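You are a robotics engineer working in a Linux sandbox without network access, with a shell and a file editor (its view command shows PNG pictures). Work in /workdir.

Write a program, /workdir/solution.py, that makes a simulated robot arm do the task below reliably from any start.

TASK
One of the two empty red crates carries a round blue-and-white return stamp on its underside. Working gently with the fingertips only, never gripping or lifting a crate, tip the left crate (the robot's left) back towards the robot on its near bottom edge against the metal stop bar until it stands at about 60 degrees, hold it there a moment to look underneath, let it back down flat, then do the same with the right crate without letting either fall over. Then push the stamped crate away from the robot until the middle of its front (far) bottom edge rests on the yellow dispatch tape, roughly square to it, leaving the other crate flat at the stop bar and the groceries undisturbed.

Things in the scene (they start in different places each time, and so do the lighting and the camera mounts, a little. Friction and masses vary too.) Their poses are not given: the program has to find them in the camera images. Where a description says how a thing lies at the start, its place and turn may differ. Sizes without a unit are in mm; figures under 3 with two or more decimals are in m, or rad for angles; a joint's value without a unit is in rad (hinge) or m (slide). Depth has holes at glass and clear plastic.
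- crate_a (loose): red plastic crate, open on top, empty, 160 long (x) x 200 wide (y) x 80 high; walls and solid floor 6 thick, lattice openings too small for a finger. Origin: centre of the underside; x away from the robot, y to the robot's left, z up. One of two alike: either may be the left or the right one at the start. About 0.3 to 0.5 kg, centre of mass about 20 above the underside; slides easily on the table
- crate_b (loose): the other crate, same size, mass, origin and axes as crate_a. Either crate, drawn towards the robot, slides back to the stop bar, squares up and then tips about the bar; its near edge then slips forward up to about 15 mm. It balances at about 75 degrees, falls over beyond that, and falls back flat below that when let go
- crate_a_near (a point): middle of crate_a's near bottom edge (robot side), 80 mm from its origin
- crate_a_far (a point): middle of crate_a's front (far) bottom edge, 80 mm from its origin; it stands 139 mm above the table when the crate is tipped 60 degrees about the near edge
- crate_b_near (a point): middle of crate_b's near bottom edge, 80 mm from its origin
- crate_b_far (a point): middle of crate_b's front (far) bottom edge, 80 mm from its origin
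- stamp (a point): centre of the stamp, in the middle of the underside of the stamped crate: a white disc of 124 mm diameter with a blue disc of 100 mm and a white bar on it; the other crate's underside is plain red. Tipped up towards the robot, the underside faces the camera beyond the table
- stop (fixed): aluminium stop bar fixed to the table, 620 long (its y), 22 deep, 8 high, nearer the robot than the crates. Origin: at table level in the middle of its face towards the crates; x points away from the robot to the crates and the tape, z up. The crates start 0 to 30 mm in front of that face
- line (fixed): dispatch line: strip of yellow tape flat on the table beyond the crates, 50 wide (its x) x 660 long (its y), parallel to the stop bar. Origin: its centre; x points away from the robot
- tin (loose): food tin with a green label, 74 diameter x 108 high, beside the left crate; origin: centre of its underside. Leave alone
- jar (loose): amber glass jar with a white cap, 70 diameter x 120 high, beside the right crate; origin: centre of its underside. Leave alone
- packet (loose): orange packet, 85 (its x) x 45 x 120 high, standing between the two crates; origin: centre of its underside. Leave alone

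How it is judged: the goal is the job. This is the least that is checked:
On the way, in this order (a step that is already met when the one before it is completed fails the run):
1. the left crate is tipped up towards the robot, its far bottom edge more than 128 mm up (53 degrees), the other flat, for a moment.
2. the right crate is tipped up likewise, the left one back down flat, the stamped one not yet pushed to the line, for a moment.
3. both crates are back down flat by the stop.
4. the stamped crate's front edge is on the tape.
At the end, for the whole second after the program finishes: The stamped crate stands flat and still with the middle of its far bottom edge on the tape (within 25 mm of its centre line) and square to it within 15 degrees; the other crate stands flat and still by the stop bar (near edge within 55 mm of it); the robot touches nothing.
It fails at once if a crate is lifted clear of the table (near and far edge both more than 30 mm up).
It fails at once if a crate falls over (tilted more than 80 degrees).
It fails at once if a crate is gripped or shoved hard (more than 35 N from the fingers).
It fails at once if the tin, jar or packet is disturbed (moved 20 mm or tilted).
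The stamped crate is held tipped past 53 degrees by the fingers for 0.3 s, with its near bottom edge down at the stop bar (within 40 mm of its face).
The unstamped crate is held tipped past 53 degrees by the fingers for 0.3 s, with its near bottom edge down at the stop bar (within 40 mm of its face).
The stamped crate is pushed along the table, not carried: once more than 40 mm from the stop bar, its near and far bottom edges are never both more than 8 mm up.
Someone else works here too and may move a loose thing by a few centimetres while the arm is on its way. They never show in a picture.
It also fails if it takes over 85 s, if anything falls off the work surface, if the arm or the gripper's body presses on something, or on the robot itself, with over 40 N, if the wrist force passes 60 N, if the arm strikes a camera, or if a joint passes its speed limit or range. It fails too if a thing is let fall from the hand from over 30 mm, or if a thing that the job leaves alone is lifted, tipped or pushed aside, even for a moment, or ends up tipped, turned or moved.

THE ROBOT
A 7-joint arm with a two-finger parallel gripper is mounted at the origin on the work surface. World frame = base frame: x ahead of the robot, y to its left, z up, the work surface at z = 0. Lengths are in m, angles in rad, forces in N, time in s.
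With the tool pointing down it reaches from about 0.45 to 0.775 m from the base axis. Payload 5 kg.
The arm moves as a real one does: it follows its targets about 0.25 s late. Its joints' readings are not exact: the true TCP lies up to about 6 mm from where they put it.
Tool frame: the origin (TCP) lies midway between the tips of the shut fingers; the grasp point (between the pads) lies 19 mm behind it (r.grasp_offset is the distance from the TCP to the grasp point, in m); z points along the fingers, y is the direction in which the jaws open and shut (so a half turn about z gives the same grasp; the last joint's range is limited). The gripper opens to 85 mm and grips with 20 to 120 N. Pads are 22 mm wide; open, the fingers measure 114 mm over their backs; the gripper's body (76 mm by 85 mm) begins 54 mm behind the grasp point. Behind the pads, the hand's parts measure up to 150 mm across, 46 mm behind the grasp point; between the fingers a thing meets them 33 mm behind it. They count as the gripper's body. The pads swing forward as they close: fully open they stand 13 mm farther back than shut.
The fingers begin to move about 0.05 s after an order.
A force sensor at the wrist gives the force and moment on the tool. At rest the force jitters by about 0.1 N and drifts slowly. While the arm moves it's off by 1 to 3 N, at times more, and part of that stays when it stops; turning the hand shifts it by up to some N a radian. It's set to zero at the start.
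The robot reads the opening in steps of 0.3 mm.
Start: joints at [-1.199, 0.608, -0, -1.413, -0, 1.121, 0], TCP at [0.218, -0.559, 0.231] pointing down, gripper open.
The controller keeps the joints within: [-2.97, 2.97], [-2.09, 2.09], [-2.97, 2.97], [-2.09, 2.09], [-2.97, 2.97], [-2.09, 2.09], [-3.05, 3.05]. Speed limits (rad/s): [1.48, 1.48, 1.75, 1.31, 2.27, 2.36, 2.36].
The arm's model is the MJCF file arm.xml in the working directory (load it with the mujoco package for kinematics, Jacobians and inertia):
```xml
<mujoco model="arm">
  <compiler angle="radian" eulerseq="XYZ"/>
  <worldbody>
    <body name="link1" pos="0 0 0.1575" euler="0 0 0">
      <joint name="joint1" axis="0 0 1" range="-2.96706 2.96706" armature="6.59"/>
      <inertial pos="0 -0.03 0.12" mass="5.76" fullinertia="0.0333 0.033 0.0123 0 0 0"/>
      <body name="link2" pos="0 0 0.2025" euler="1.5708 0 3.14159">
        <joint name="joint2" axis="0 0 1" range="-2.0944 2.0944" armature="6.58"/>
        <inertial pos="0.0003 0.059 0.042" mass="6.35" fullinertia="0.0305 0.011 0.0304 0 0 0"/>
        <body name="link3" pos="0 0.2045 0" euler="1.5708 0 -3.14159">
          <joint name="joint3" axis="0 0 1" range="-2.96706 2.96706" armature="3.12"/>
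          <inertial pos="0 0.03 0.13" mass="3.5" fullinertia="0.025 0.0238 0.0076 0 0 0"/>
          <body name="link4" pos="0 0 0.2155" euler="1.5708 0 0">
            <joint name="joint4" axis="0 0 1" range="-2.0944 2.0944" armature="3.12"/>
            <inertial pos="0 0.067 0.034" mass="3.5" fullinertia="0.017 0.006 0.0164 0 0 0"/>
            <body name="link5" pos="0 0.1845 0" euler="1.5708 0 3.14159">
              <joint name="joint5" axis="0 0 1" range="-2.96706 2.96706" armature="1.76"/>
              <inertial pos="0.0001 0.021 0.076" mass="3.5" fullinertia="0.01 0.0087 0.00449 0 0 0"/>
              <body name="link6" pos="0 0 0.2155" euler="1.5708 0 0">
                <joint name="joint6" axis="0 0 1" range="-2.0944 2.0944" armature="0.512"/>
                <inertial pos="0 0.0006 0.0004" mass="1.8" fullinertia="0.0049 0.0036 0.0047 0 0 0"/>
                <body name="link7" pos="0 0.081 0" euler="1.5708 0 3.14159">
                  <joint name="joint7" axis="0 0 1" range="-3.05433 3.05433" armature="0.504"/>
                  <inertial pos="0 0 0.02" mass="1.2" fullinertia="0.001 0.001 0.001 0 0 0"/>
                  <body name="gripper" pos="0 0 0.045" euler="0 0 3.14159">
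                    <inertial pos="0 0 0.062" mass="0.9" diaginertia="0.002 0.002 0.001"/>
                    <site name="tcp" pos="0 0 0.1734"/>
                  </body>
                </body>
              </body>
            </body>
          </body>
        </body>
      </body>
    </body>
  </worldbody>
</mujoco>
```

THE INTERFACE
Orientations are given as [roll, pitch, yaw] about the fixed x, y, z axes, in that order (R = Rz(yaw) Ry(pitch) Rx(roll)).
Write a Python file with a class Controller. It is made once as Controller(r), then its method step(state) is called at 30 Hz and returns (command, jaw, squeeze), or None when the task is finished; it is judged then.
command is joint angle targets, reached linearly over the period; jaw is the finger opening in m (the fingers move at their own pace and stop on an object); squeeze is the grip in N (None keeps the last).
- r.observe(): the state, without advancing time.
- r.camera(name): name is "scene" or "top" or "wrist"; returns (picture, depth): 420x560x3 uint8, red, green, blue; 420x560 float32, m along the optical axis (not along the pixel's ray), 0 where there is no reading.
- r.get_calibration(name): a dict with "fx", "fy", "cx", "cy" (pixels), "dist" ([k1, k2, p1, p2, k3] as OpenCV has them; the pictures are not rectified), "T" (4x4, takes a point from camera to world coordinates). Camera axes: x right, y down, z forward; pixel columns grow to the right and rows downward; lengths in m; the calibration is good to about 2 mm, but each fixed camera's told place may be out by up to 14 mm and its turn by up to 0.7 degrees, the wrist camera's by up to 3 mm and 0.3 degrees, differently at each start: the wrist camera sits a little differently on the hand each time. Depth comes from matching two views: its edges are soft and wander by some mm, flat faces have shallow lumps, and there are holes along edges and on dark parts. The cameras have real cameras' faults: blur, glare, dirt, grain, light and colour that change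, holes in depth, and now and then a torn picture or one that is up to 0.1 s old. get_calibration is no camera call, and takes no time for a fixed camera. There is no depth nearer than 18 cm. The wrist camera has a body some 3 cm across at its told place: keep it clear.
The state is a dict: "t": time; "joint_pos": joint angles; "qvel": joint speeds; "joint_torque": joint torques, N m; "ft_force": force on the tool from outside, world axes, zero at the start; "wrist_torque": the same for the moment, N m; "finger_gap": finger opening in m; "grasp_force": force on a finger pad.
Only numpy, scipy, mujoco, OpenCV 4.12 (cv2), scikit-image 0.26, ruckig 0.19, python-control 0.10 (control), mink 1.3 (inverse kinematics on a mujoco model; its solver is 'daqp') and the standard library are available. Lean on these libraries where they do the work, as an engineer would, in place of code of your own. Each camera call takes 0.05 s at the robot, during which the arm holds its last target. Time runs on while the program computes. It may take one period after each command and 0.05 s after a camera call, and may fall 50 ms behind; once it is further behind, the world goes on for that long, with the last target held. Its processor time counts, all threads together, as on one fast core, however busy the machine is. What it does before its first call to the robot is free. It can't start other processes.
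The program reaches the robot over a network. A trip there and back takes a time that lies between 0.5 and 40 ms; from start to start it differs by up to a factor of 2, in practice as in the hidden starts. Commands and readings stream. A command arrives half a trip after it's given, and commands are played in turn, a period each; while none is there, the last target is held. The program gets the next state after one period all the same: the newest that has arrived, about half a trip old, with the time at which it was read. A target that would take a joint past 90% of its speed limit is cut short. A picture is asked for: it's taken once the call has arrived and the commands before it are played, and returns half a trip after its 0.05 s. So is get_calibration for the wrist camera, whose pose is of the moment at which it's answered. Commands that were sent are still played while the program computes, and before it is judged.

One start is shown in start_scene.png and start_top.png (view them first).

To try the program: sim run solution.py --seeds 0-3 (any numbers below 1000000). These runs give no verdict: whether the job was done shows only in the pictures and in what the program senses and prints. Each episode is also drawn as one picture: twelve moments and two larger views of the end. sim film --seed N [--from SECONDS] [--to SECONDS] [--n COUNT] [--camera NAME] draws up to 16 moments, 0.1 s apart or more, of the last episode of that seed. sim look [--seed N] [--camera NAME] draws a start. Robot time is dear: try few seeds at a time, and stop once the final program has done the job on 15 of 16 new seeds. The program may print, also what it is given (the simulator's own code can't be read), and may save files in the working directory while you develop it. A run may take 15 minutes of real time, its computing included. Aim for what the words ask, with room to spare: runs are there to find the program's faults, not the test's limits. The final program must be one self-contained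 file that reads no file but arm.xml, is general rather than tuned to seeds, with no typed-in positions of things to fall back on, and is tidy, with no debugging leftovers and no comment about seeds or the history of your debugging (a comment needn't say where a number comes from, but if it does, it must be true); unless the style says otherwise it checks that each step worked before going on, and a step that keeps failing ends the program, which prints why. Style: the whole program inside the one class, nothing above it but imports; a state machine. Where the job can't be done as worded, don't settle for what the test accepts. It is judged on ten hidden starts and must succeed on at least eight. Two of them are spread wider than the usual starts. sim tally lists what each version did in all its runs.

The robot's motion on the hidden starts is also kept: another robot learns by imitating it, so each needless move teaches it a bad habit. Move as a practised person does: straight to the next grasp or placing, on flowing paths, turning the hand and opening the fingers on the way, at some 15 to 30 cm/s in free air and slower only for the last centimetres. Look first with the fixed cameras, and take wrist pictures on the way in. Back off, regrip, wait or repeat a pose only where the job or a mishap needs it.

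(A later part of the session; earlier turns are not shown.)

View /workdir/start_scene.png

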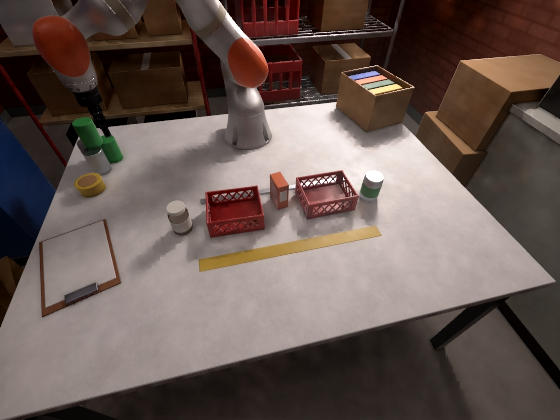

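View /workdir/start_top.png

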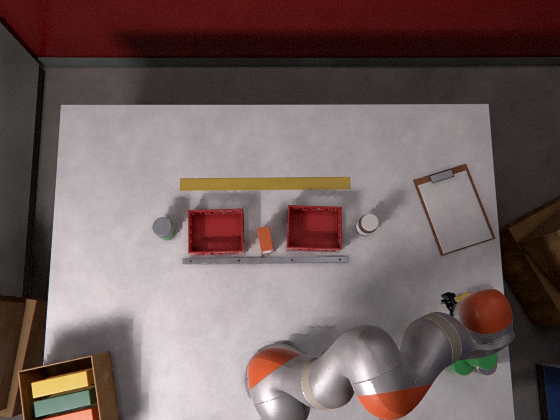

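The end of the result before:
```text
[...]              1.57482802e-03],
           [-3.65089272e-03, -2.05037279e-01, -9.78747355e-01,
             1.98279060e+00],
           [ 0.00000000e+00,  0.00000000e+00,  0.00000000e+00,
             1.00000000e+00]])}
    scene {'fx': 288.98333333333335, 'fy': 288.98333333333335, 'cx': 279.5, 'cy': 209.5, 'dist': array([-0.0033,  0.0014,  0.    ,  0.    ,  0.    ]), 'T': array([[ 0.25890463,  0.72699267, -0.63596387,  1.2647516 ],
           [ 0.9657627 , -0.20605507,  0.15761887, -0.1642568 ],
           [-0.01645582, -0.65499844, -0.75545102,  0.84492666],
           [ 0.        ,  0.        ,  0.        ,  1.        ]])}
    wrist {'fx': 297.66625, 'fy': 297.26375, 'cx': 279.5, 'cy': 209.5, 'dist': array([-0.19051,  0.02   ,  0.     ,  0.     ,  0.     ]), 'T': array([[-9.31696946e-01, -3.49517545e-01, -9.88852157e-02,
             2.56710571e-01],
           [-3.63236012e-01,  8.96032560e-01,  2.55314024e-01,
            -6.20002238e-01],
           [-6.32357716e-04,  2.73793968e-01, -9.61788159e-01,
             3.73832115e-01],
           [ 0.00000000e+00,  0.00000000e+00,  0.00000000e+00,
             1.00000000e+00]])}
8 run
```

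```bash
cd /workdir; ls pics data; cat > v.py <<'E'
import pickle,glob,cv2,numpy as np
fs=sorted(glob.glob('data/g_*'))
D=[pickle.load(open(f,'rb')) for f in fs]
def ortho(im,c,z,x0=.35,x1=1.0,y0=-.55,y1=.55,res=.00125):
    X,Y=np.meshgrid(np.arange(x1,x0,-res),np.arange(y1,y0,-res),indexing='ij')
    P=np.stack([X,Y,X*0+z],-1).reshape(-1,3)
    T=c['T'];Q=(P-T[:3,3])@T[:3,:3]
    K=np.array([[c['fx'],0,c['cx']],[0,c['fy'],c['cy']],[0,0,1]])
    uv=cv2.projectPoints(Q,np.zeros(3),np.zeros(3),K,c['dist'])[0].reshape(*X.shape,2).astype('f4')
    return cv2.remap(im,uv[...,0],uv[...,1],cv2.INTER_CUBIC)
if __name__=='__main__':
  o=[ortho(d['top'][0][0],d['top_cal'],0) for d in D]
  cv2.imwrite('a.png',np.vstack([np.hstack(o[i:i+2]) for i in range(0,8,2)])[...,::-1])
  d=D[0]
  def dep(n):
    c=d[n+'_cal'];z=d[n][0][1];v,u=np.mgrid[:420,:560]
    P=np.stack([(u-c['cx'])/c['fx']*z,(v-c['cy'])/c['fy']*z,z],-1)@c['T'][:3,:3].T+c['T'][:3,3]
    h=cv2.applyColorMap(np.clip((P[...,2]+.02)/.15*255,0,255).astype('u1'),cv2.COLORMAP_TURBO);h[z==0]=0
    return np.vstack([d[n][0][0][...,::-1],h])
  cv2.imwrite('b.png',np.hstack([dep(n) for n in('top','scene','wrist')]))
E
python v.py
```

View /workdir/a.png

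View /workdir/b.png

```text
data:
g_1799221691217053891.pkl
g_1799221691254966717.pkl
g_1799221691295327947.pkl
g_1799221691360081644.pkl
g_1799221696017883804.pkl
g_1799221696033748118.pkl
g_1799221696094643119.pkl
g_1799221696113093416.pkl

pics:
```

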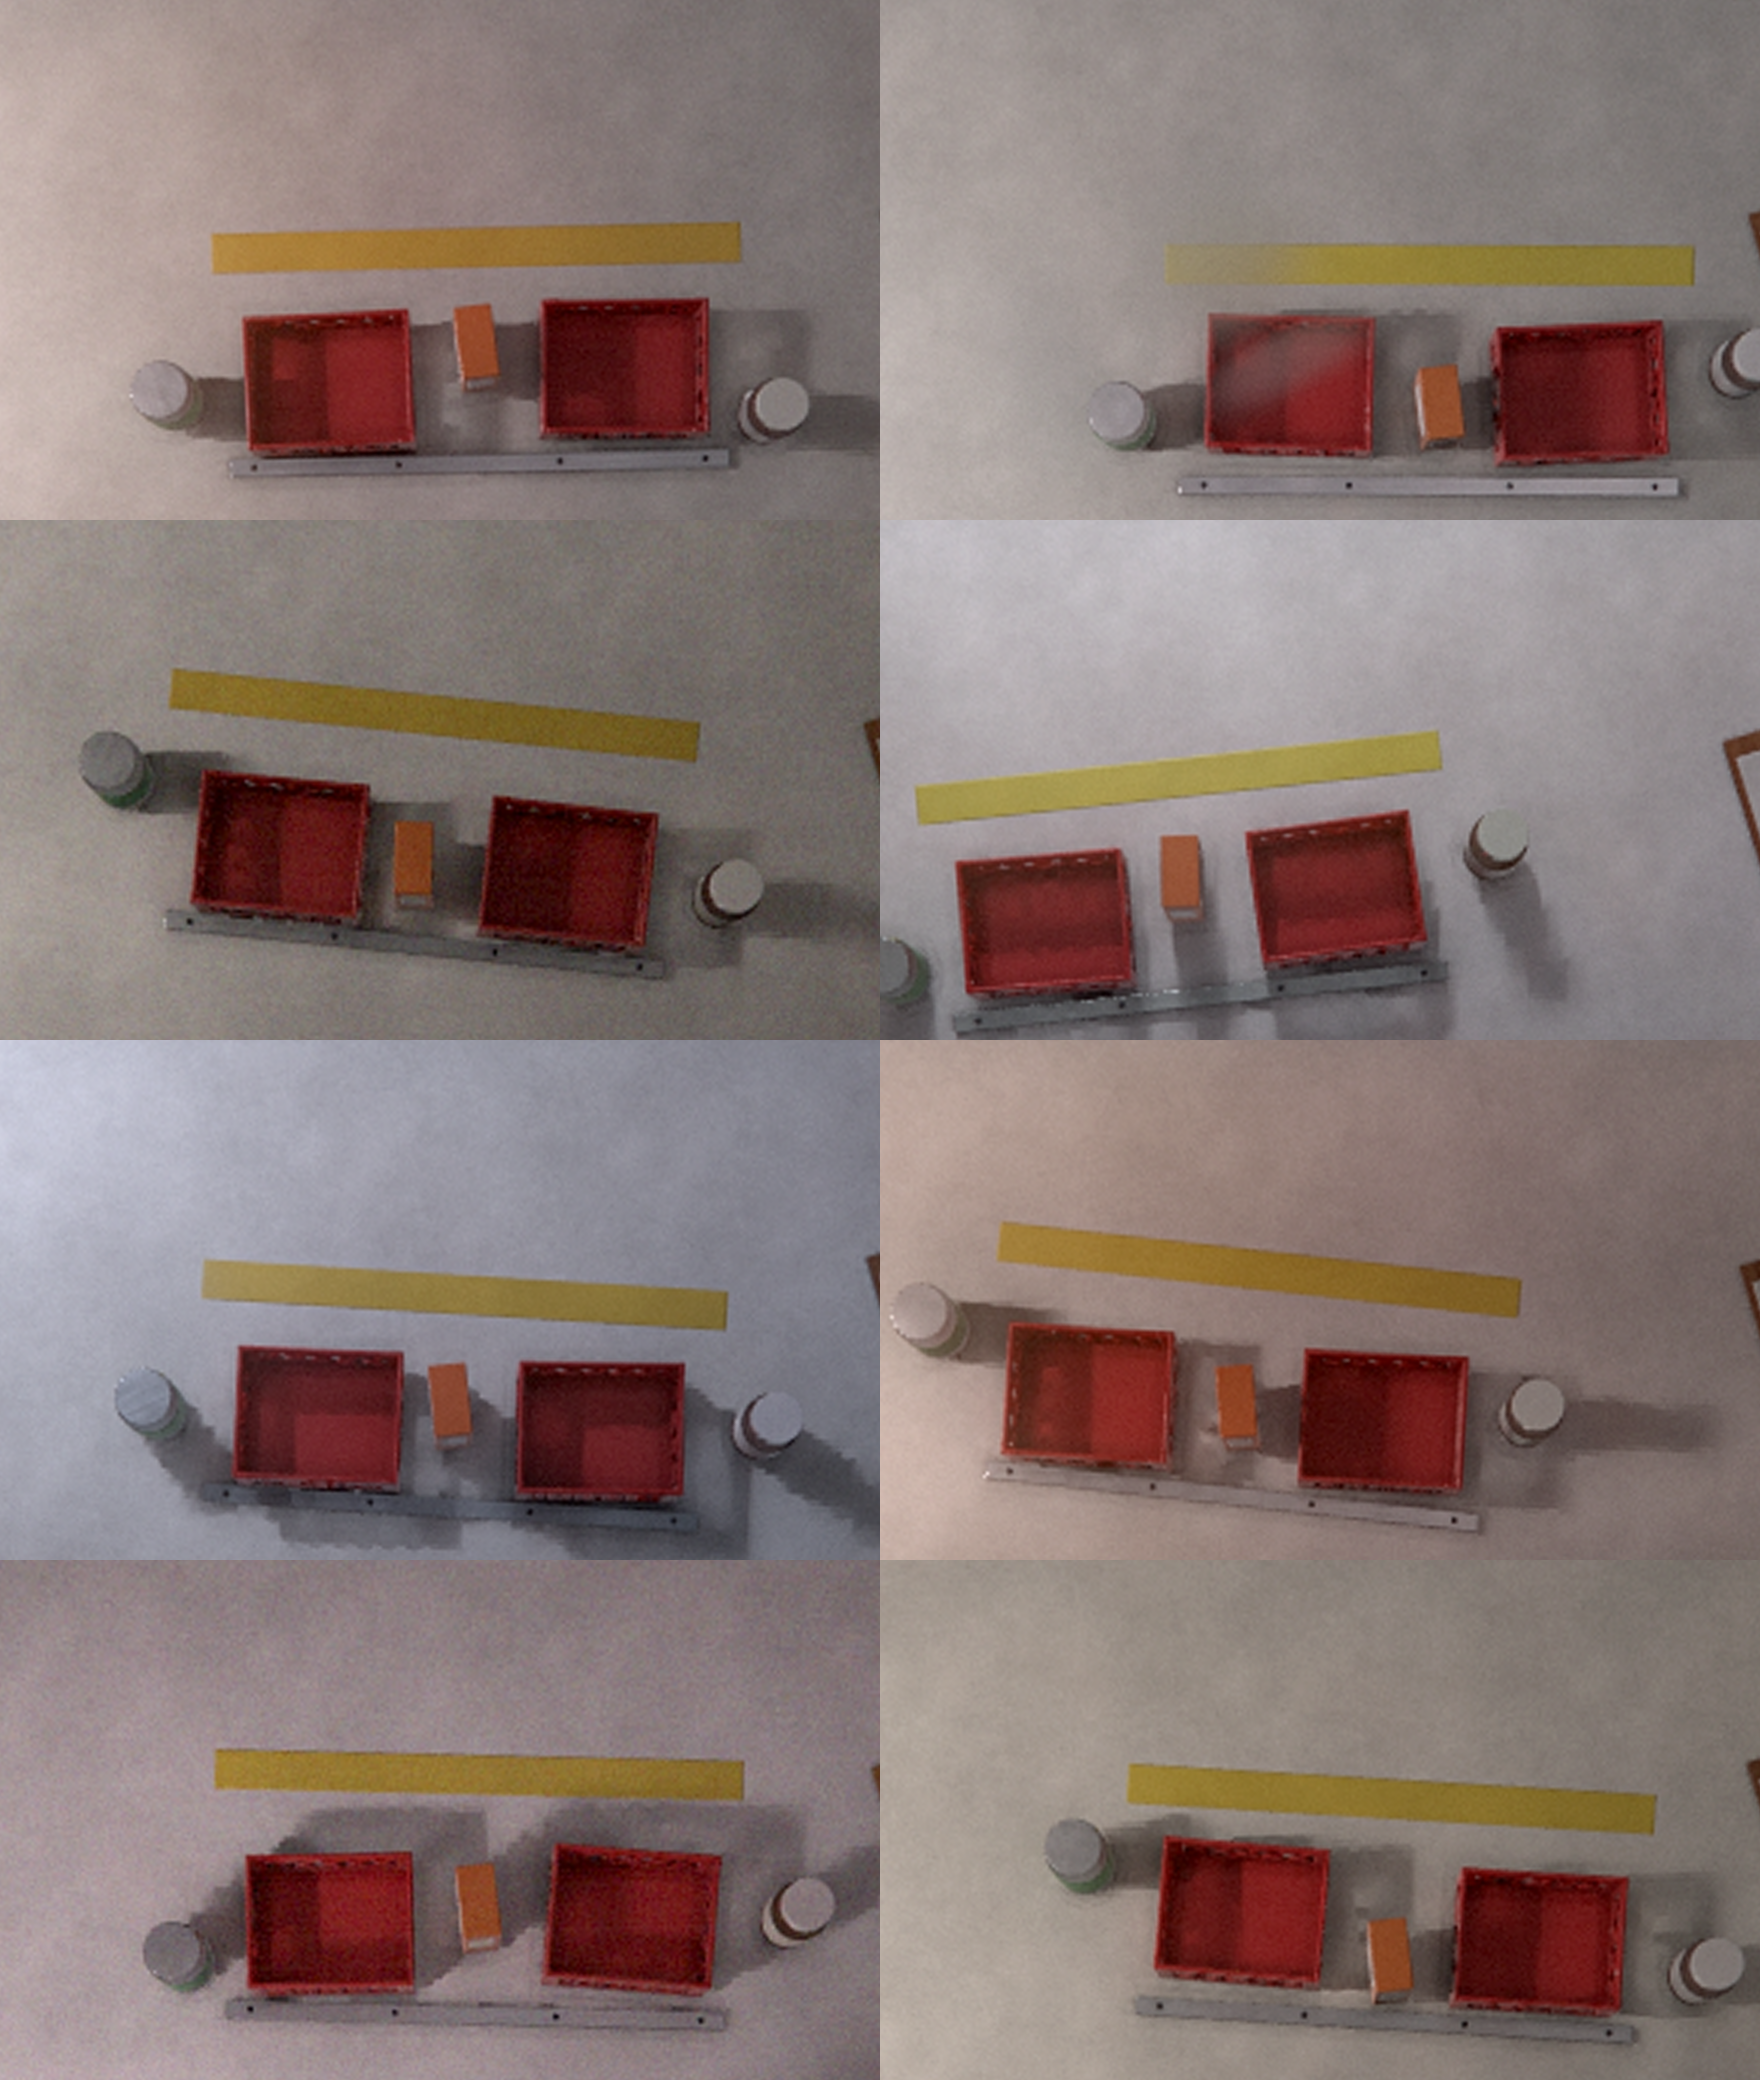

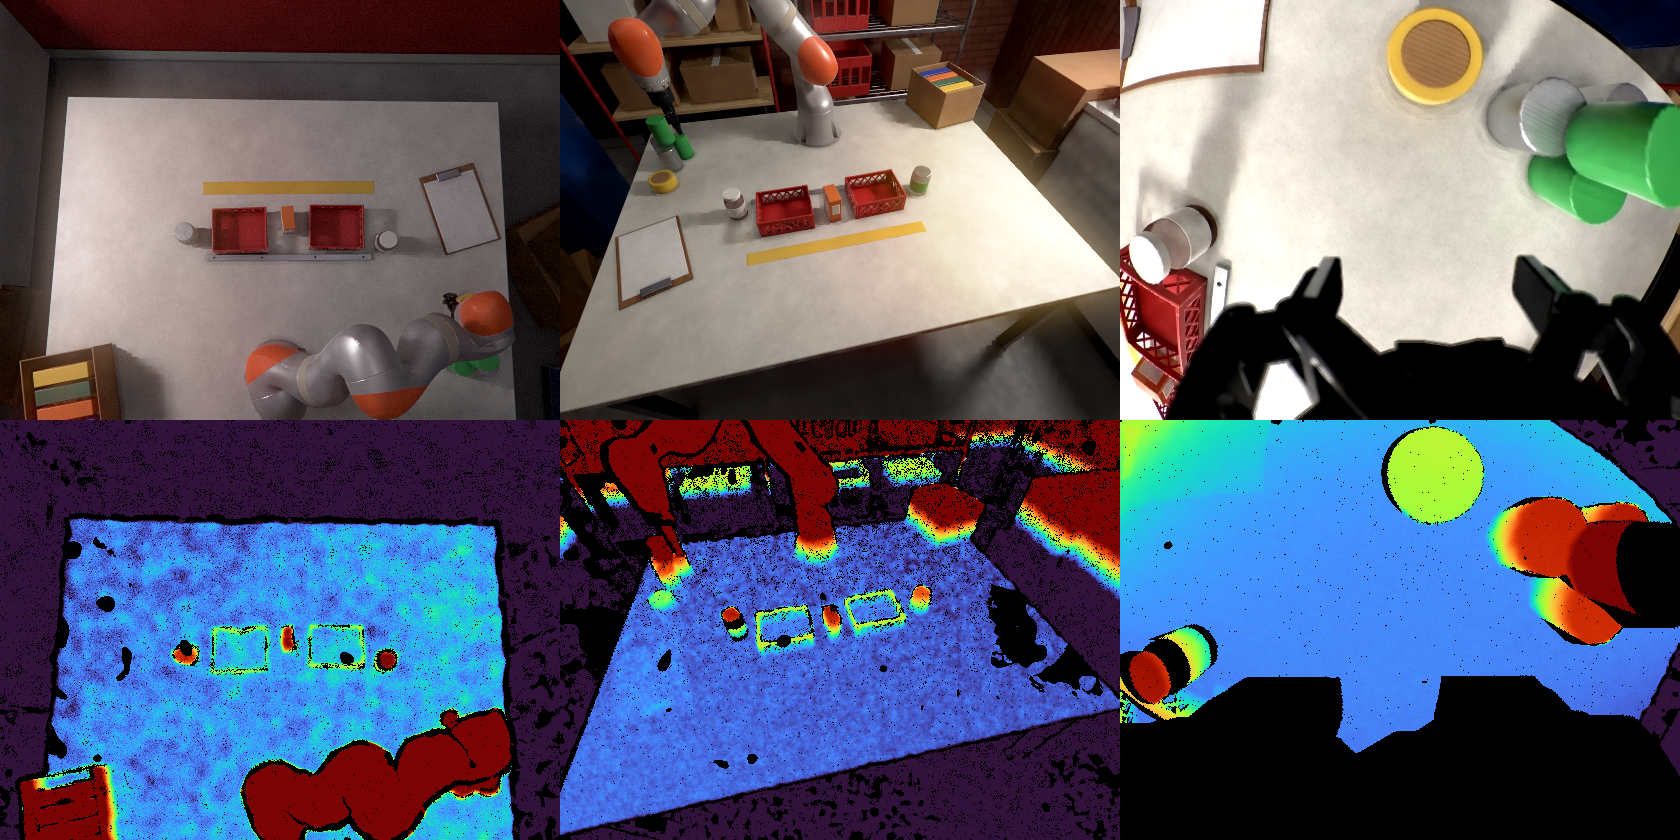

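```bash
cd /workdir; cat > grab2.py <<'E'
import numpy as np, pickle, time, mujoco, mink, cv2
from scipy.spatial.transform import Rotation as Ro
class Controller:
    def __init__(s,r):
        s.r=r; s.m=mujoco.MjModel.from_xml_path('arm.xml'); s.c=mink.Configuration(s.m)
        s.task=mink.FrameTask('tcp','site',1,.5); s.post=mink.PostureTask(s.m,[0,0,.02,0,0,0,0]); s.post.set_target(np.zeros(7))
        s.g=s.run(); s.log=[]; s.pics=[]
    def ik(s,p,yaw,lean):
        R=Ro.from_euler('y',lean).as_matrix()@Ro.from_euler('xyz',[np.pi,0,yaw]).as_matrix()
        s.task.set_target(mink.SE3.from_rotation_and_translation(mink.SO3.from_matrix(R),p))
        for _ in range(3): s.c.integrate_inplace(mink.solve_ik(s.c,[s.task,s.post],1,'daqp',1e-6),1)
        return s.c.q.copy()
    def pic(s,n,tag):
        t0=s.st['t']; im=s.r.camera(n); o=s.r.observe(); cal=s.r.get_calibration(n); o2=s.r.observe()
        s.pics.append(dict(n=n,tag=tag,im=im,cal=cal,t0=t0,o=o,o2=o2))
    def go(s,b,T,at=()):
        a=s.p.copy(); b=np.array(b); n=int(T*30)
        for i in range(1,n+1):
            u=i/n; u=u*u*(3-2*u); s.p=a+(b-a)*u
            yield s.ik(s.p[:3],*s.p[3:])
            if i in at: s.pic('wrist','mv')
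    def run(s):
        s.c.update(s.st['joint_pos']); T=s.c.get_transform_frame_to_world('tcp','site').as_matrix(); print(T.round(3))
        for n in('top','scene','wrist'): s.pic(n,'start')
        yaw=np.arctan2(T[1,0],T[0,0]); s.p=np.r_[T[:3,3],yaw,0]; y=np.round(yaw/(np.pi/2))*np.pi/2
        yield from s.go([.5,-.2,.23,y,0],2)
        yield from s.go([.5,.2,.22,y,0],2,(15,30,45))
        yield from s.go([.43,.2,.2,y,.2],1); yield from s.go(s.p,.8); s.pic('wrist','st'); s.pic('wrist','st')
        yield from s.go([.43,.2,.14,y,.2],.6,(9,)); yield from s.go(s.p,.8); s.pic('wrist','st'); s.pic('scene','st')
        yield from s.go(s.p+[0,0,.01,0,0],.04); yield from s.go(s.p,1)
        pickle.dump((s.log,s.pics),open('data/h_%d.pkl'%time.time_ns(),'wb'))
    def step(s,st):
        s.st=st; q=next(s.g,None); s.log.append((st,q))
        return None if q is None else (q,.085,20)
E
sim run grab2.py --seeds 0-3 2>&1 | tail -40; ls pics
```

```text
seed 0: ran (10.57 s)
  peaks (forces smoothed over 0.04 s; joint_speed as a share of its limit): {'wrist_N': 2.09, 'joint_speed': 0.43}
  printed:
    [[ 0.363 -0.932  0.     0.218]
     [-0.932 -0.363 -0.    -0.559]
     [ 0.    -0.    -1.     0.231]
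     [ 0.     0.     0.     1.   ]]
seed 1: ran (10.78 s)
  peaks (forces smoothed over 0.04 s; joint_speed as a share of its limit): {'wrist_N': 2.18, 'joint_speed': 0.43}
  printed:
    [[ 0.363 -0.932 -0.     0.218]
     [-0.932 -0.363  0.    -0.559]
     [-0.    -0.    -1.     0.231]
     [ 0.     0.     0.     1.   ]]
seed 2: ran (10.62 s)
  peaks (forces smoothed over 0.04 s; joint_speed as a share of its limit): {'wrist_N': 2.09, 'joint_speed': 0.43}
  printed:
    [[ 0.363 -0.932 -0.     0.218]
     [-0.932 -0.363  0.    -0.559]
     [-0.    -0.    -1.     0.231]
     [ 0.     0.     0.     1.   ]]
seed 3: ran (10.57 s)
  peaks (forces smoothed over 0.04 s; joint_speed as a share of its limit): {'wrist_N': 2.09, 'joint_speed': 0.43}
  printed:
    [[ 0.363 -0.932  0.     0.218]
     [-0.932 -0.363  0.    -0.559]
     [-0.    -0.    -1.     0.231]
     [ 0.     0.     0.     1.   ]]
seed 0 drawn, picture: /workdir/pics/film_12_0.png
seed 1 drawn, picture: /workdir/pics/film_12_1.png
seed 2 drawn, picture: /workdir/pics/film_12_2.png
seed 3 drawn, picture: /workdir/pics/film_12_3.png
4 run
film_12_0.png
film_12_1.png
film_12_2.png
film_12_3.png
```

```bash
cd /workdir; cat > v2.py <<'E'
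import pickle,glob,cv2,numpy as np,mujoco
np.set_printoptions(precision=4,suppress=True,linewidth=150)
m=mujoco.MjModel.from_xml_path('arm.xml');d=mujoco.MjData(m)
def fk(q):
    d.qpos[:]=q;mujoco.mj_kinematics(m,d);T=np.eye(4);T[:3,3]=d.site_xpos[0];T[:3,:3]=d.site_xmat[0].reshape(3,3);return T
def hgt(z,c):
    K=np.array([[c['fx'],0,c['cx']],[0,c['fy'],c['cy']],[0,0,1]]);v,u=np.mgrid[:420,:560]
    n=cv2.undistortPointsIter(np.stack([u,v],-1).reshape(-1,1,2).astype('f4'),K,c['dist'],None,None,(1,20,0)).reshape(420,560,2)
    return np.dstack([n*z[...,None],z])@c['T'][:3,:3].T+c['T'][:3,3]
if __name__=='__main__':
  rows=[]
  for f in sorted(glob.glob('data/h_*')):
    log,pics=pickle.load(open(f,'rb'));r=[]
    for p in pics:
        if p['n']=='wrist':
            P=hgt(p['im'][1],p['cal']);h=P[...,2];ok=(p['im'][1]>0)&(abs(h)<.02)
            print(p['tag'],round(p['t0'],3),round(p['o']['t'],3),round(p['o2']['t'],3),(np.linalg.inv(fk(p['o2']['joint_pos']))@p['cal']['T'])[:3,3],np.linalg.lstsq(np.c_[P[ok][:,:2]-p['cal']['T'][:2,3],np.ones(ok.sum())],h[ok])[0],np.median(h[ok]))
            hh=cv2.applyColorMap(np.clip((h+.01)/.03*255,0,255).astype('u1'),cv2.COLORMAP_TURBO);hh[p['im'][1]==0]=0
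            r.append((p['im'][0][...,::-1],hh))
    rows.append(np.hstack([r[3][0],r[4][0],r[4][1],r[7][0]]))
  cv2.imwrite('a.png',np.vstack(rows))
  print(np.linalg.inv(fk(pics[2]['o']['joint_pos']))@pics[2]['cal']['T'])
  for st,q in log[-33:-12]: print(round(st['t'],3),fk(st['joint_pos'])[:3,3],fk(q)[:3,3],st['ft_force'])
E
python v2.py
```

View /workdir/a.png

View /workdir/pics/film_12_0.png

```text
start 0.0 0.208 0.233 [ 0.0709 -0.0139 -0.1425] [ 0.0094 -0.0079  0.007 ] 0.00660191846098343
mv 2.733 2.817 2.842 [ 0.0722 -0.0139 -0.1425] [0.0104 0.0027 0.0066] 0.006903910896180782
mv 3.342 3.417 3.442 [ 0.0709 -0.0139 -0.1425] [ 0.0106 -0.0015  0.0062] 0.006560458067255054
mv 3.942 4.017 4.042 [ 0.073  -0.0139 -0.1426] [0.0105 0.007  0.0058] 0.0058497585134431596
st 6.342 6.417 6.442 [ 0.0709 -0.0139 -0.1425] [0.0137 0.0022 0.0072] 0.004608383117606196
st 6.342 6.517 6.542 [ 0.0709 -0.0139 -0.1425] [0.0137 0.002  0.0072] 0.004626692531284615
mv 6.842 6.925 6.942 [ 0.0709 -0.0139 -0.1425] [0.0139 0.0013 0.0012] -0.001710922776507695
st 8.042 8.117 8.142 [ 0.0709 -0.0139 -0.1425] [0.0195 0.0021 0.0084] 0.004180943617530769
start 0.0 0.225 0.25 [ 0.0709 -0.0139 -0.1425] [ 0.0058 -0.0113  0.0045] 0.003700471546174755
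mv 2.75 2.833 2.858 [ 0.0722 -0.0139 -0.1425] [0.0058 0.0042 0.0038] 0.00338735979146354
mv 3.358 3.433 3.458 [ 0.0709 -0.0139 -0.1425] [ 0.0061 -0.0019  0.0037] 0.003131611855331007
mv 3.958 4.042 4.067 [ 0.073  -0.014  -0.1426] [0.0064 0.0029 0.0033] 0.0027090321526989647
st 6.367 6.442 6.475 [ 0.0709 -0.0139 -0.1425] [0.0107 0.0031 0.0048] 0.002262767615975908
st 6.367 6.55 6.575 [ 0.0709 -0.0139 -0.1425] [0.0108 0.003  0.0048] 0.002268261103997693
mv 6.875 6.958 6.983 [ 0.0709 -0.0138 -0.1433] [ 0.0115  0.0029 -0.0012] -0.00403417790875546
st 8.083 8.158 8.192 [ 0.0709 -0.0139 -0.1425] [0.0141 0.0048 0.0053] 0.0023435917120948613
start 0.0 0.217 0.242 [ 0.0709 -0.0139 -0.1425] [ 0.0125 -0.0037  0.0059] 0.005448836579286492
mv 2.742 2.817 2.842 [ 0.0709 -0.0139 -0.1425] [ 0.0116 -0.0028  0.0056] 0.006340441059409618
mv 3.342 3.417 3.442 [ 0.0709 -0.0139 -0.1425] [0.0117 0.0042 0.0049] 0.0055649774689095766
mv 3.942 4.017 4.042 [ 0.0709 -0.0139 -0.1425] [0.0116 0.0031 0.0051] 0.005854044929150981
st 6.342 6.417 6.442 [ 0.0709 -0.0139 -0.1425] [ 0.013  -0.0053  0.0058] 0.00415544589179162
st 6.342 6.517 6.542 [ 0.0709 -0.0139 -0.1425] [ 0.0131 -0.0058  0.006 ] 0.004181565255579778
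mv 6.842 6.917 6.942 [ 0.0709 -0.0139 -0.1425] [ 0.0125 -0.0071 -0.0002] -0.002049441072535907
st 8.042 8.117 8.142 [ 0.0709 -0.0139 -0.1425] [ 0.0144 -0.0094  0.0064] 0.004038163864172745
start 0.0 0.242 0.275 [ 0.0709 -0.0139 -0.1425] [ 0.0085 -0.0096  0.0058] 0.005245524843754679
mv 2.775 2.867 2.9 [ 0.0709 -0.0139 -0.1425] [0.0093 0.0055 0.0045] 0.004069093623387671
mv 3.4 3.483 3.517 [ 0.0709 -0.0139 -0.1425] [0.01   0.007  0.0045] 0.003964084546667995
mv 4.017 4.108 4.142 [ 0.0709 -0.0139 -0.1425] [ 0.0098 -0.0011  0.0049] 0.004765690259467992
st 6.442 6.525 6.567 [ 0.0709 -0.0139 -0.1425] [0.0112 0.0043 0.0049] 0.0027750812739391895
st 6.442 6.65 6.683 [ 0.0709 -0.0139 -0.1425] [0.0113 0.0045 0.0049] 0.002732163920494801
mv 6.983 7.075 7.108 [ 0.0709 -0.0139 -0.1425] [ 0.011   0.0026 -0.0026] -0.0050719884314235075
st 8.208 8.292 8.333 [ 0.0709 -0.0139 -0.1425] [0.0111 0.0047 0.0047] 0.0025314577275764305
[[-0.0001 -0.9618 -0.2738  0.0709]
 [ 1.      0.0001 -0.0006 -0.0139]
 [ 0.0006 -0.2738  0.9618 -0.1425]
 [ 0.      0.      0.      1.    ]]
8.142 [0.43   0.2    0.1401] [0.43 0.2  0.14] [-0.0558 -0.2041  0.2679]
8.175 [0.43   0.2    0.1401] [0.43 0.2  0.14] [-0.1124 -0.1482  0.2587]
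8.208 [0.43 0.2  0.14] [0.43 0.2  0.15] [-0.14   -0.115   0.0233]
8.45 [0.43 0.2  0.14] [0.43 0.2  0.15] [-0.0426 -0.1736  0.1546]
8.483 [0.43 0.2  0.14] [0.43 0.2  0.15] [-0.0764 -0.2291  0.1429]
8.517 [0.43 0.2  0.14] [0.43 0.2  0.15] [-0.1458 -0.1583 -0.4089]
8.55 [0.4299 0.2    0.1405] [0.43 0.2  0.15] [-0.4837  0.1093 -1.3893]
8.583 [0.4299 0.2    0.1416] [0.43 0.2  0.15] [-0.1379  0.3343 -0.7286]
8.617 [0.43   0.2    0.1429] [0.43 0.2  0.15] [-0.0038  0.5614 -0.6525]
8.65 [0.43   0.2    0.1442] [0.43 0.2  0.15] [-0.5669  0.0468  0.1768]
8.683 [0.43   0.2    0.1454] [0.43 0.2  0.15] [-0.084  -0.084  -0.3182]
8.717 [0.43   0.2    0.1463] [0.43 0.2  0.15] [-0.2971 -0.2366 -0.1491]
8.75 [0.4301 0.2    0.1471] [0.43 0.2  0.15] [ 0.1295 -0.1626  0.116 ]
8.783 [0.43   0.2    0.1478] [0.43 0.2  0.15] [ 0.1033 -0.1085 -0.1583]
8.817 [0.43   0.2    0.1483] [0.43 0.2  0.15] [-0.1374 -0.3917  0.0331]
8.85 [0.43   0.2    0.1487] [0.43 0.2  0.15] [-0.1368 -0.4154  0.114 ]
8.883 [0.43  0.2   0.149] [0.43 0.2  0.15] [-0.365  -0.3439 -0.0149]
8.917 [0.43   0.2    0.1492] [0.43 0.2  0.15] [-0.6769 -0.0112 -0.0935]
8.95 [0.43   0.2    0.1494] [0.43 0.2  0.15] [-0.3943 -0.109  -0.1876]
8.983 [0.43   0.2    0.1495] [0.43 0.2  0.15] [-0.3539 -0.1266 -0.11  ]
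9.017 [0.43   0.2    0.1497] [0.43 0.2  0.15] [-0.3176 -0.1986 -0.3452]
```

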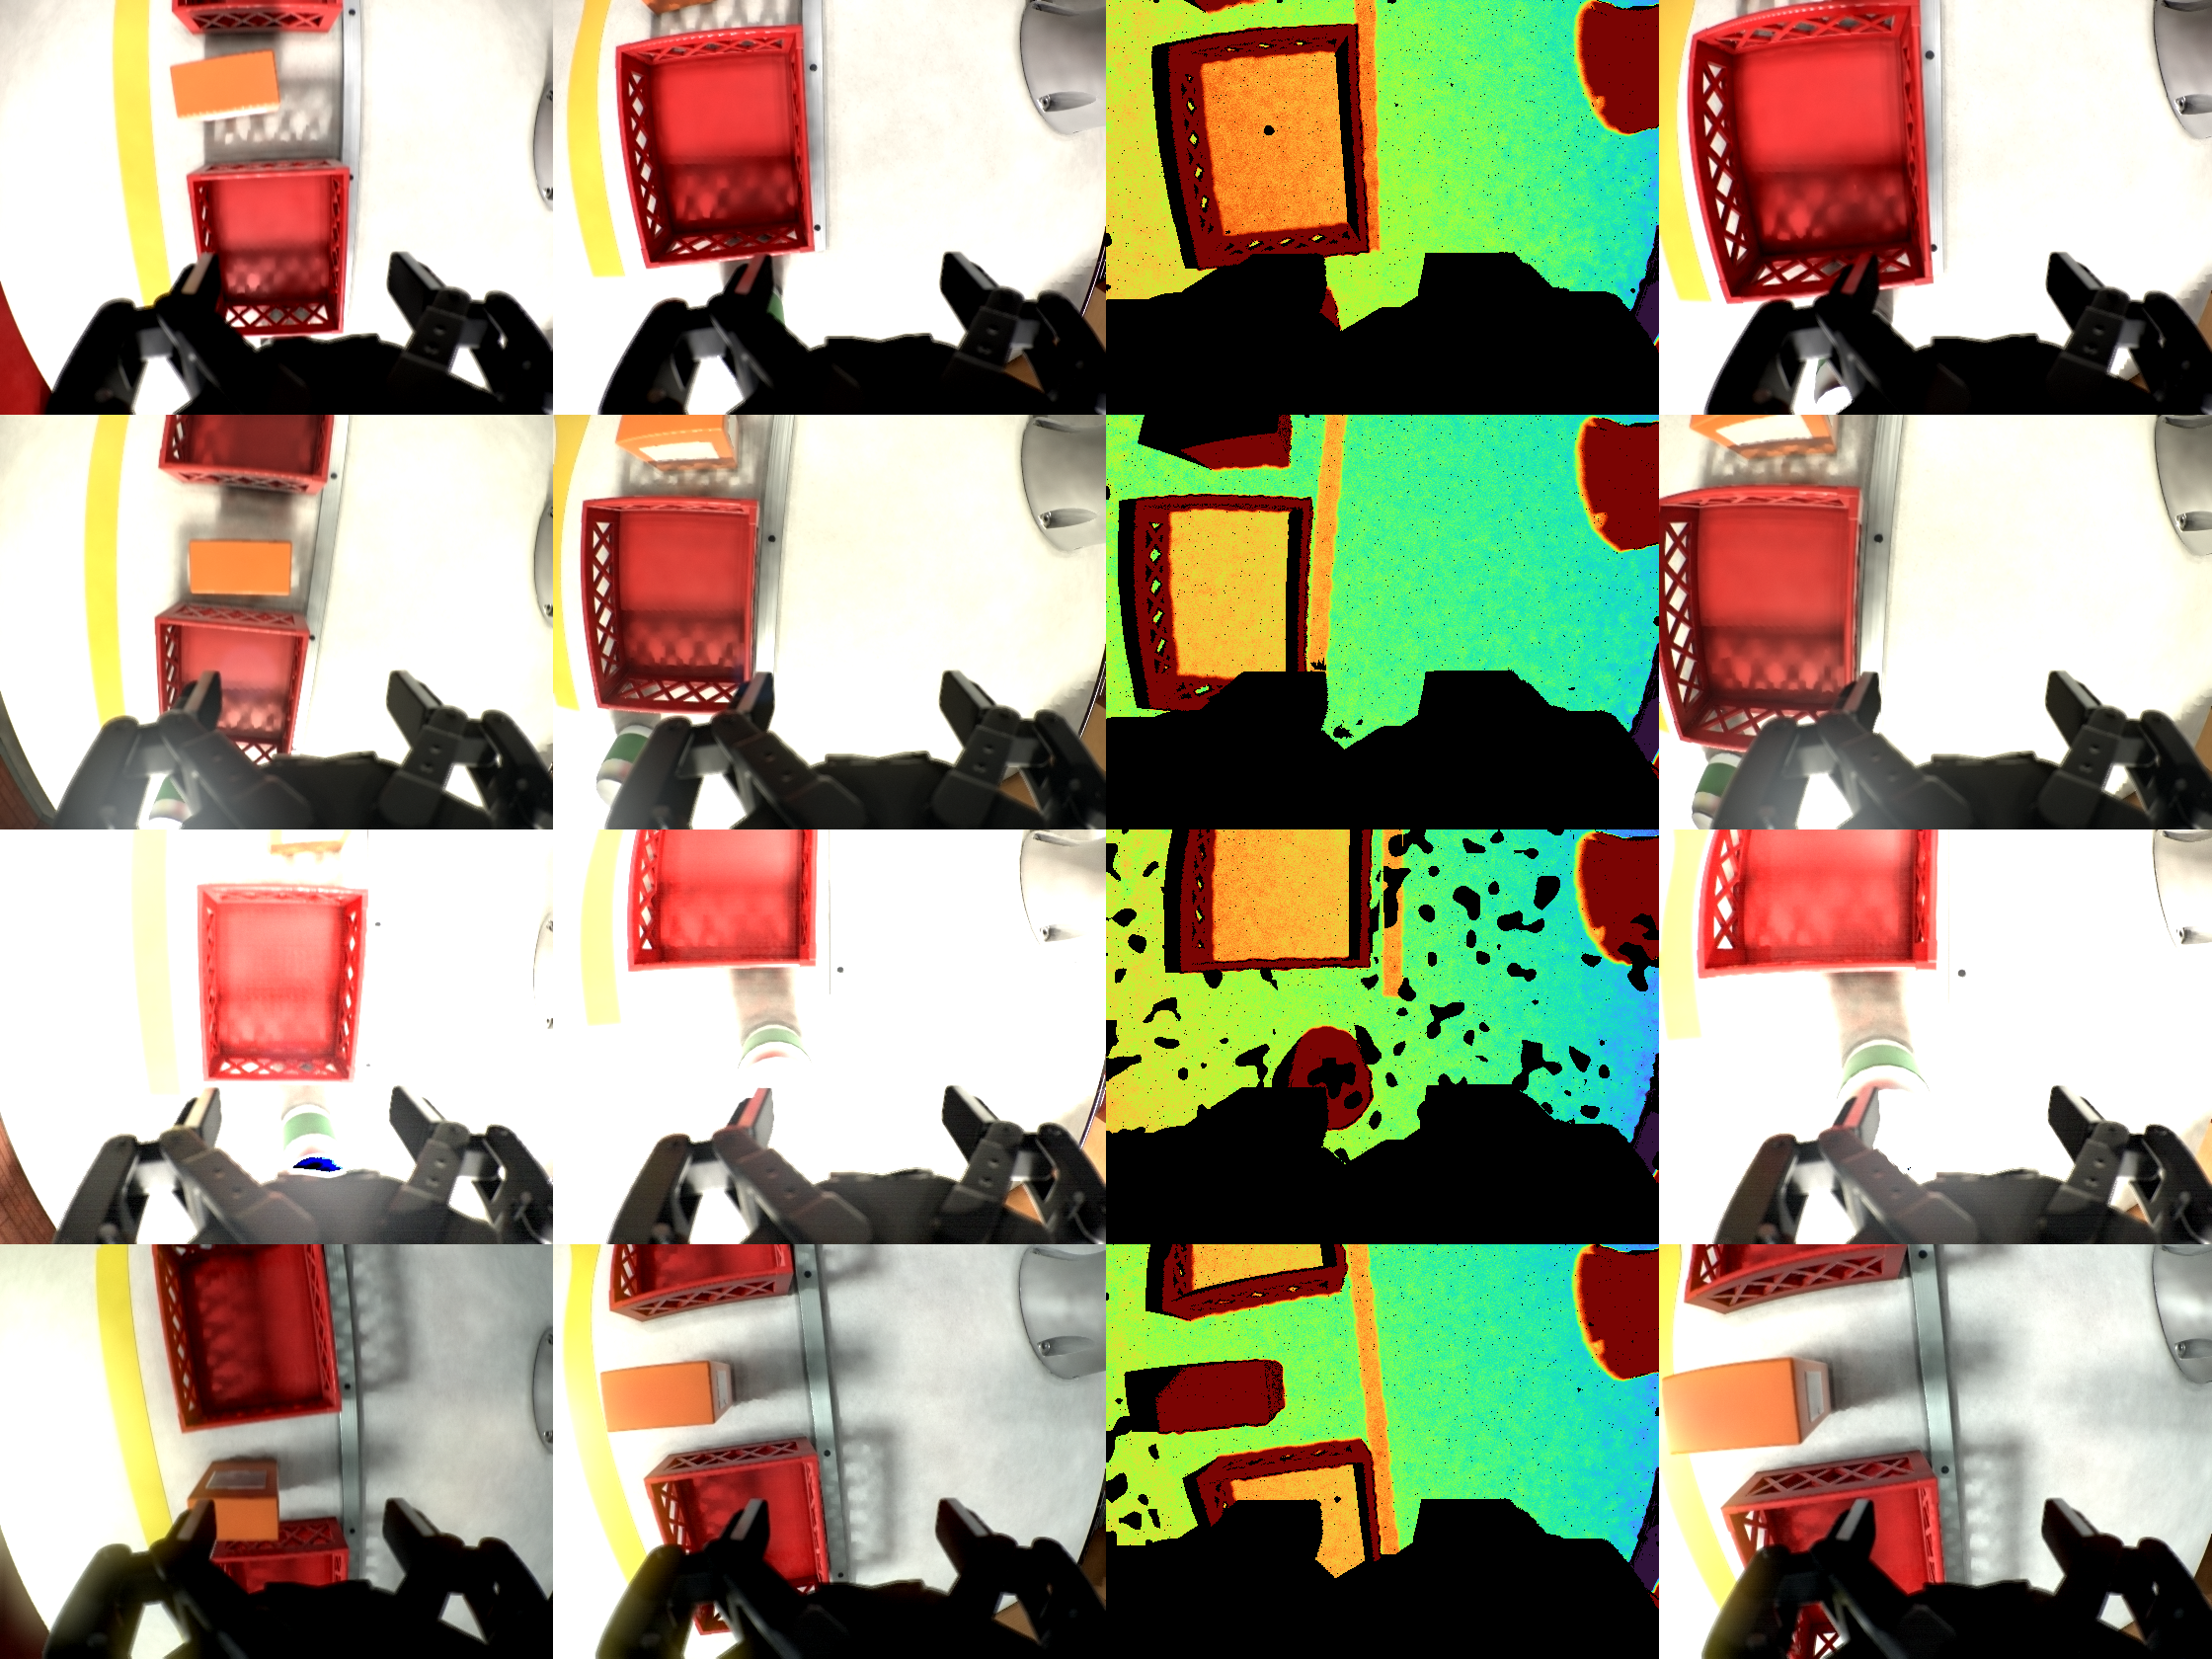

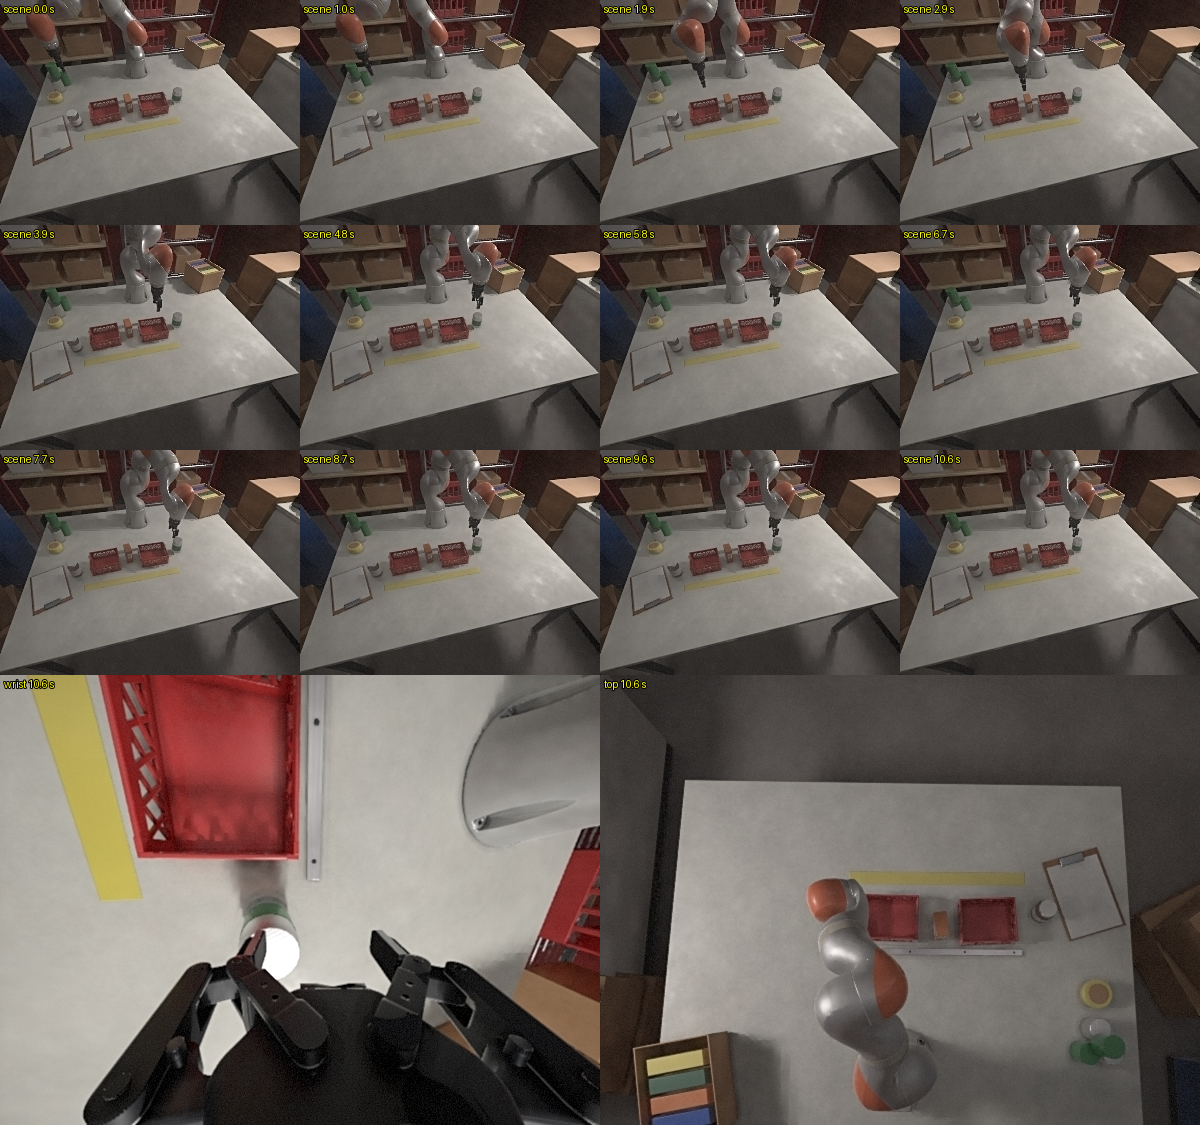

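```bash
cd /workdir; cat > v3.py <<'E'
from v2 import *
from v import ortho
def level(z,c):
    P=hgt(z,c);ok=(z>0)&(abs(P[...,2])<.04)&(P[...,0]>.25)&(P[...,0]<1)&(abs(P[...,1])<.55);Q=P[ok]
    for t in(.04,.015,.01):
        A=np.c_[Q[:,:2],np.ones(len(Q))];k=np.linalg.lstsq(A,Q[:,2])[0];Q=Q[abs(A@k-Q[:,2])<t]
    from scipy.spatial.transform import Rotation as Ro
    T=c['T'].copy();T[:3,:3]=Ro.from_rotvec([-k[1],k[0],0]).as_matrix()@T[:3,:3]
    return dict(c,T=T),k
def tape(im,c):
    o=ortho(im,c,0,res=.002).astype('f4');y=np.minimum(o[...,0],o[...,1])-o[...,2];y-=np.median(y)
    n,l,s,_=cv2.connectedComponentsWithStats((y>.45*np.percentile(y,98)).astype('u1'));i=1+s[1:,2].argmax();r,cc=np.nonzero(l==i)
    X=1-r*.002;Y=.55-cc*.002;k=np.polyfit(Y,X,1);return np.array([k[1],k[0],Y.mean()])
for f in sorted(glob.glob('data/g_*')):
    D=pickle.load(open(f,'rb'))
    print([ (tape(D[n][0][0],D[n+'_cal']),tape(D[n][0][0],level(D[n][0][1],D[n+'_cal'])[0])) for n in('top','scene')])
for f in sorted(glob.glob('data/h_*')):
    log,pics=pickle.load(open(f,'rb'));p=pics[6];P=hgt(p['im'][1],p['cal']);h=P[...,2]-.004
    ok=(p['im'][1]>0)&(abs(h-.008)<.003)&(P[...,0]>.35)&(P[...,0]<.47)
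    ok=cv2.erode(ok.astype('u1'),np.ones((3,3)))>0;Q=P[ok]
    for t in(.03,.015,.012):k=np.polyfit(Q[:,1],Q[:,0],1);Q=Q[abs(np.polyval(k,Q[:,1])-Q[:,0])<t]
    print('face',k[1]+.011,k[0],'tape',tape(pics[3]['im'][0],pics[3]['cal']) , tape(pics[0]['im'][0],pics[0]['cal']))
E
python v3.py
```

```text
[(array([ 0.6899, -0.0218, -0.0443]), array([ 0.7043, -0.0202, -0.0251])), (array([ 0.6963, -0.0216, -0.024 ]), array([ 0.6975, -0.0241, -0.0203]))]
[(array([ 0.6696,  0.003 , -0.1928]), array([ 0.6918,  0.0024, -0.1929])), (array([ 0.6565, -0.0087, -0.1281]), array([ 0.6681, -0.0031, -0.1375]))]
[(array([0.7556, 0.1017, 0.0091]), array([0.7563, 0.1013, 0.0047])), (array([0.7364, 0.092 , 0.0209]), array([0.7438, 0.0982, 0.009 ]))]
[(array([ 0.6974, -0.1061,  0.1777]), array([ 0.7061, -0.1095,  0.1502])), (array([ 0.7188, -0.1129,  0.1521]), array([ 0.72  , -0.1092,  0.1455]))]
[(array([ 0.6839,  0.0608, -0.031 ]), array([ 0.6856,  0.0605, -0.0326])), (array([ 0.6849,  0.0475, -0.0313]), array([ 0.694 ,  0.0432, -0.0261]))]
[(array([0.7047, 0.1096, 0.0795]), array([0.7233, 0.1088, 0.0706])), (array([0.7013, 0.099 , 0.0783]), array([0.7143, 0.0984, 0.0768]))]
[(array([ 0.7328,  0.0217, -0.0457]), array([ 0.7379,  0.0239, -0.0324])), (array([ 0.7327,  0.0186, -0.0419]), array([ 0.7316,  0.0202, -0.0438]))]
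[(array([ 0.7069,  0.0594, -0.0863]), array([ 0.6954,  0.06  , -0.079 ])), (array([ 0.689 ,  0.0693, -0.0774]), array([ 0.7015,  0.0711, -0.0812]))]
face 0.429757436398841 0.15725904973614546 tape [ 0.701 -0.007 -0.166] [ 0.6899 -0.0218 -0.0443]
face 0.468443044126591 0.055744076053678634 tape [ 0.7471  0.1008 -0.1464] [0.7556 0.1017 0.0091]
face 0.4330802513394408 -0.18980344839692495 tape [ 0.5246 -0.3853 -0.1491] [ 0.6696  0.003  -0.1928]
face 0.4404192221934535 -0.06719335237136424 tape [ 0.7491  0.5196 -0.0317] [ 0.6974 -0.1061  0.1777]
```

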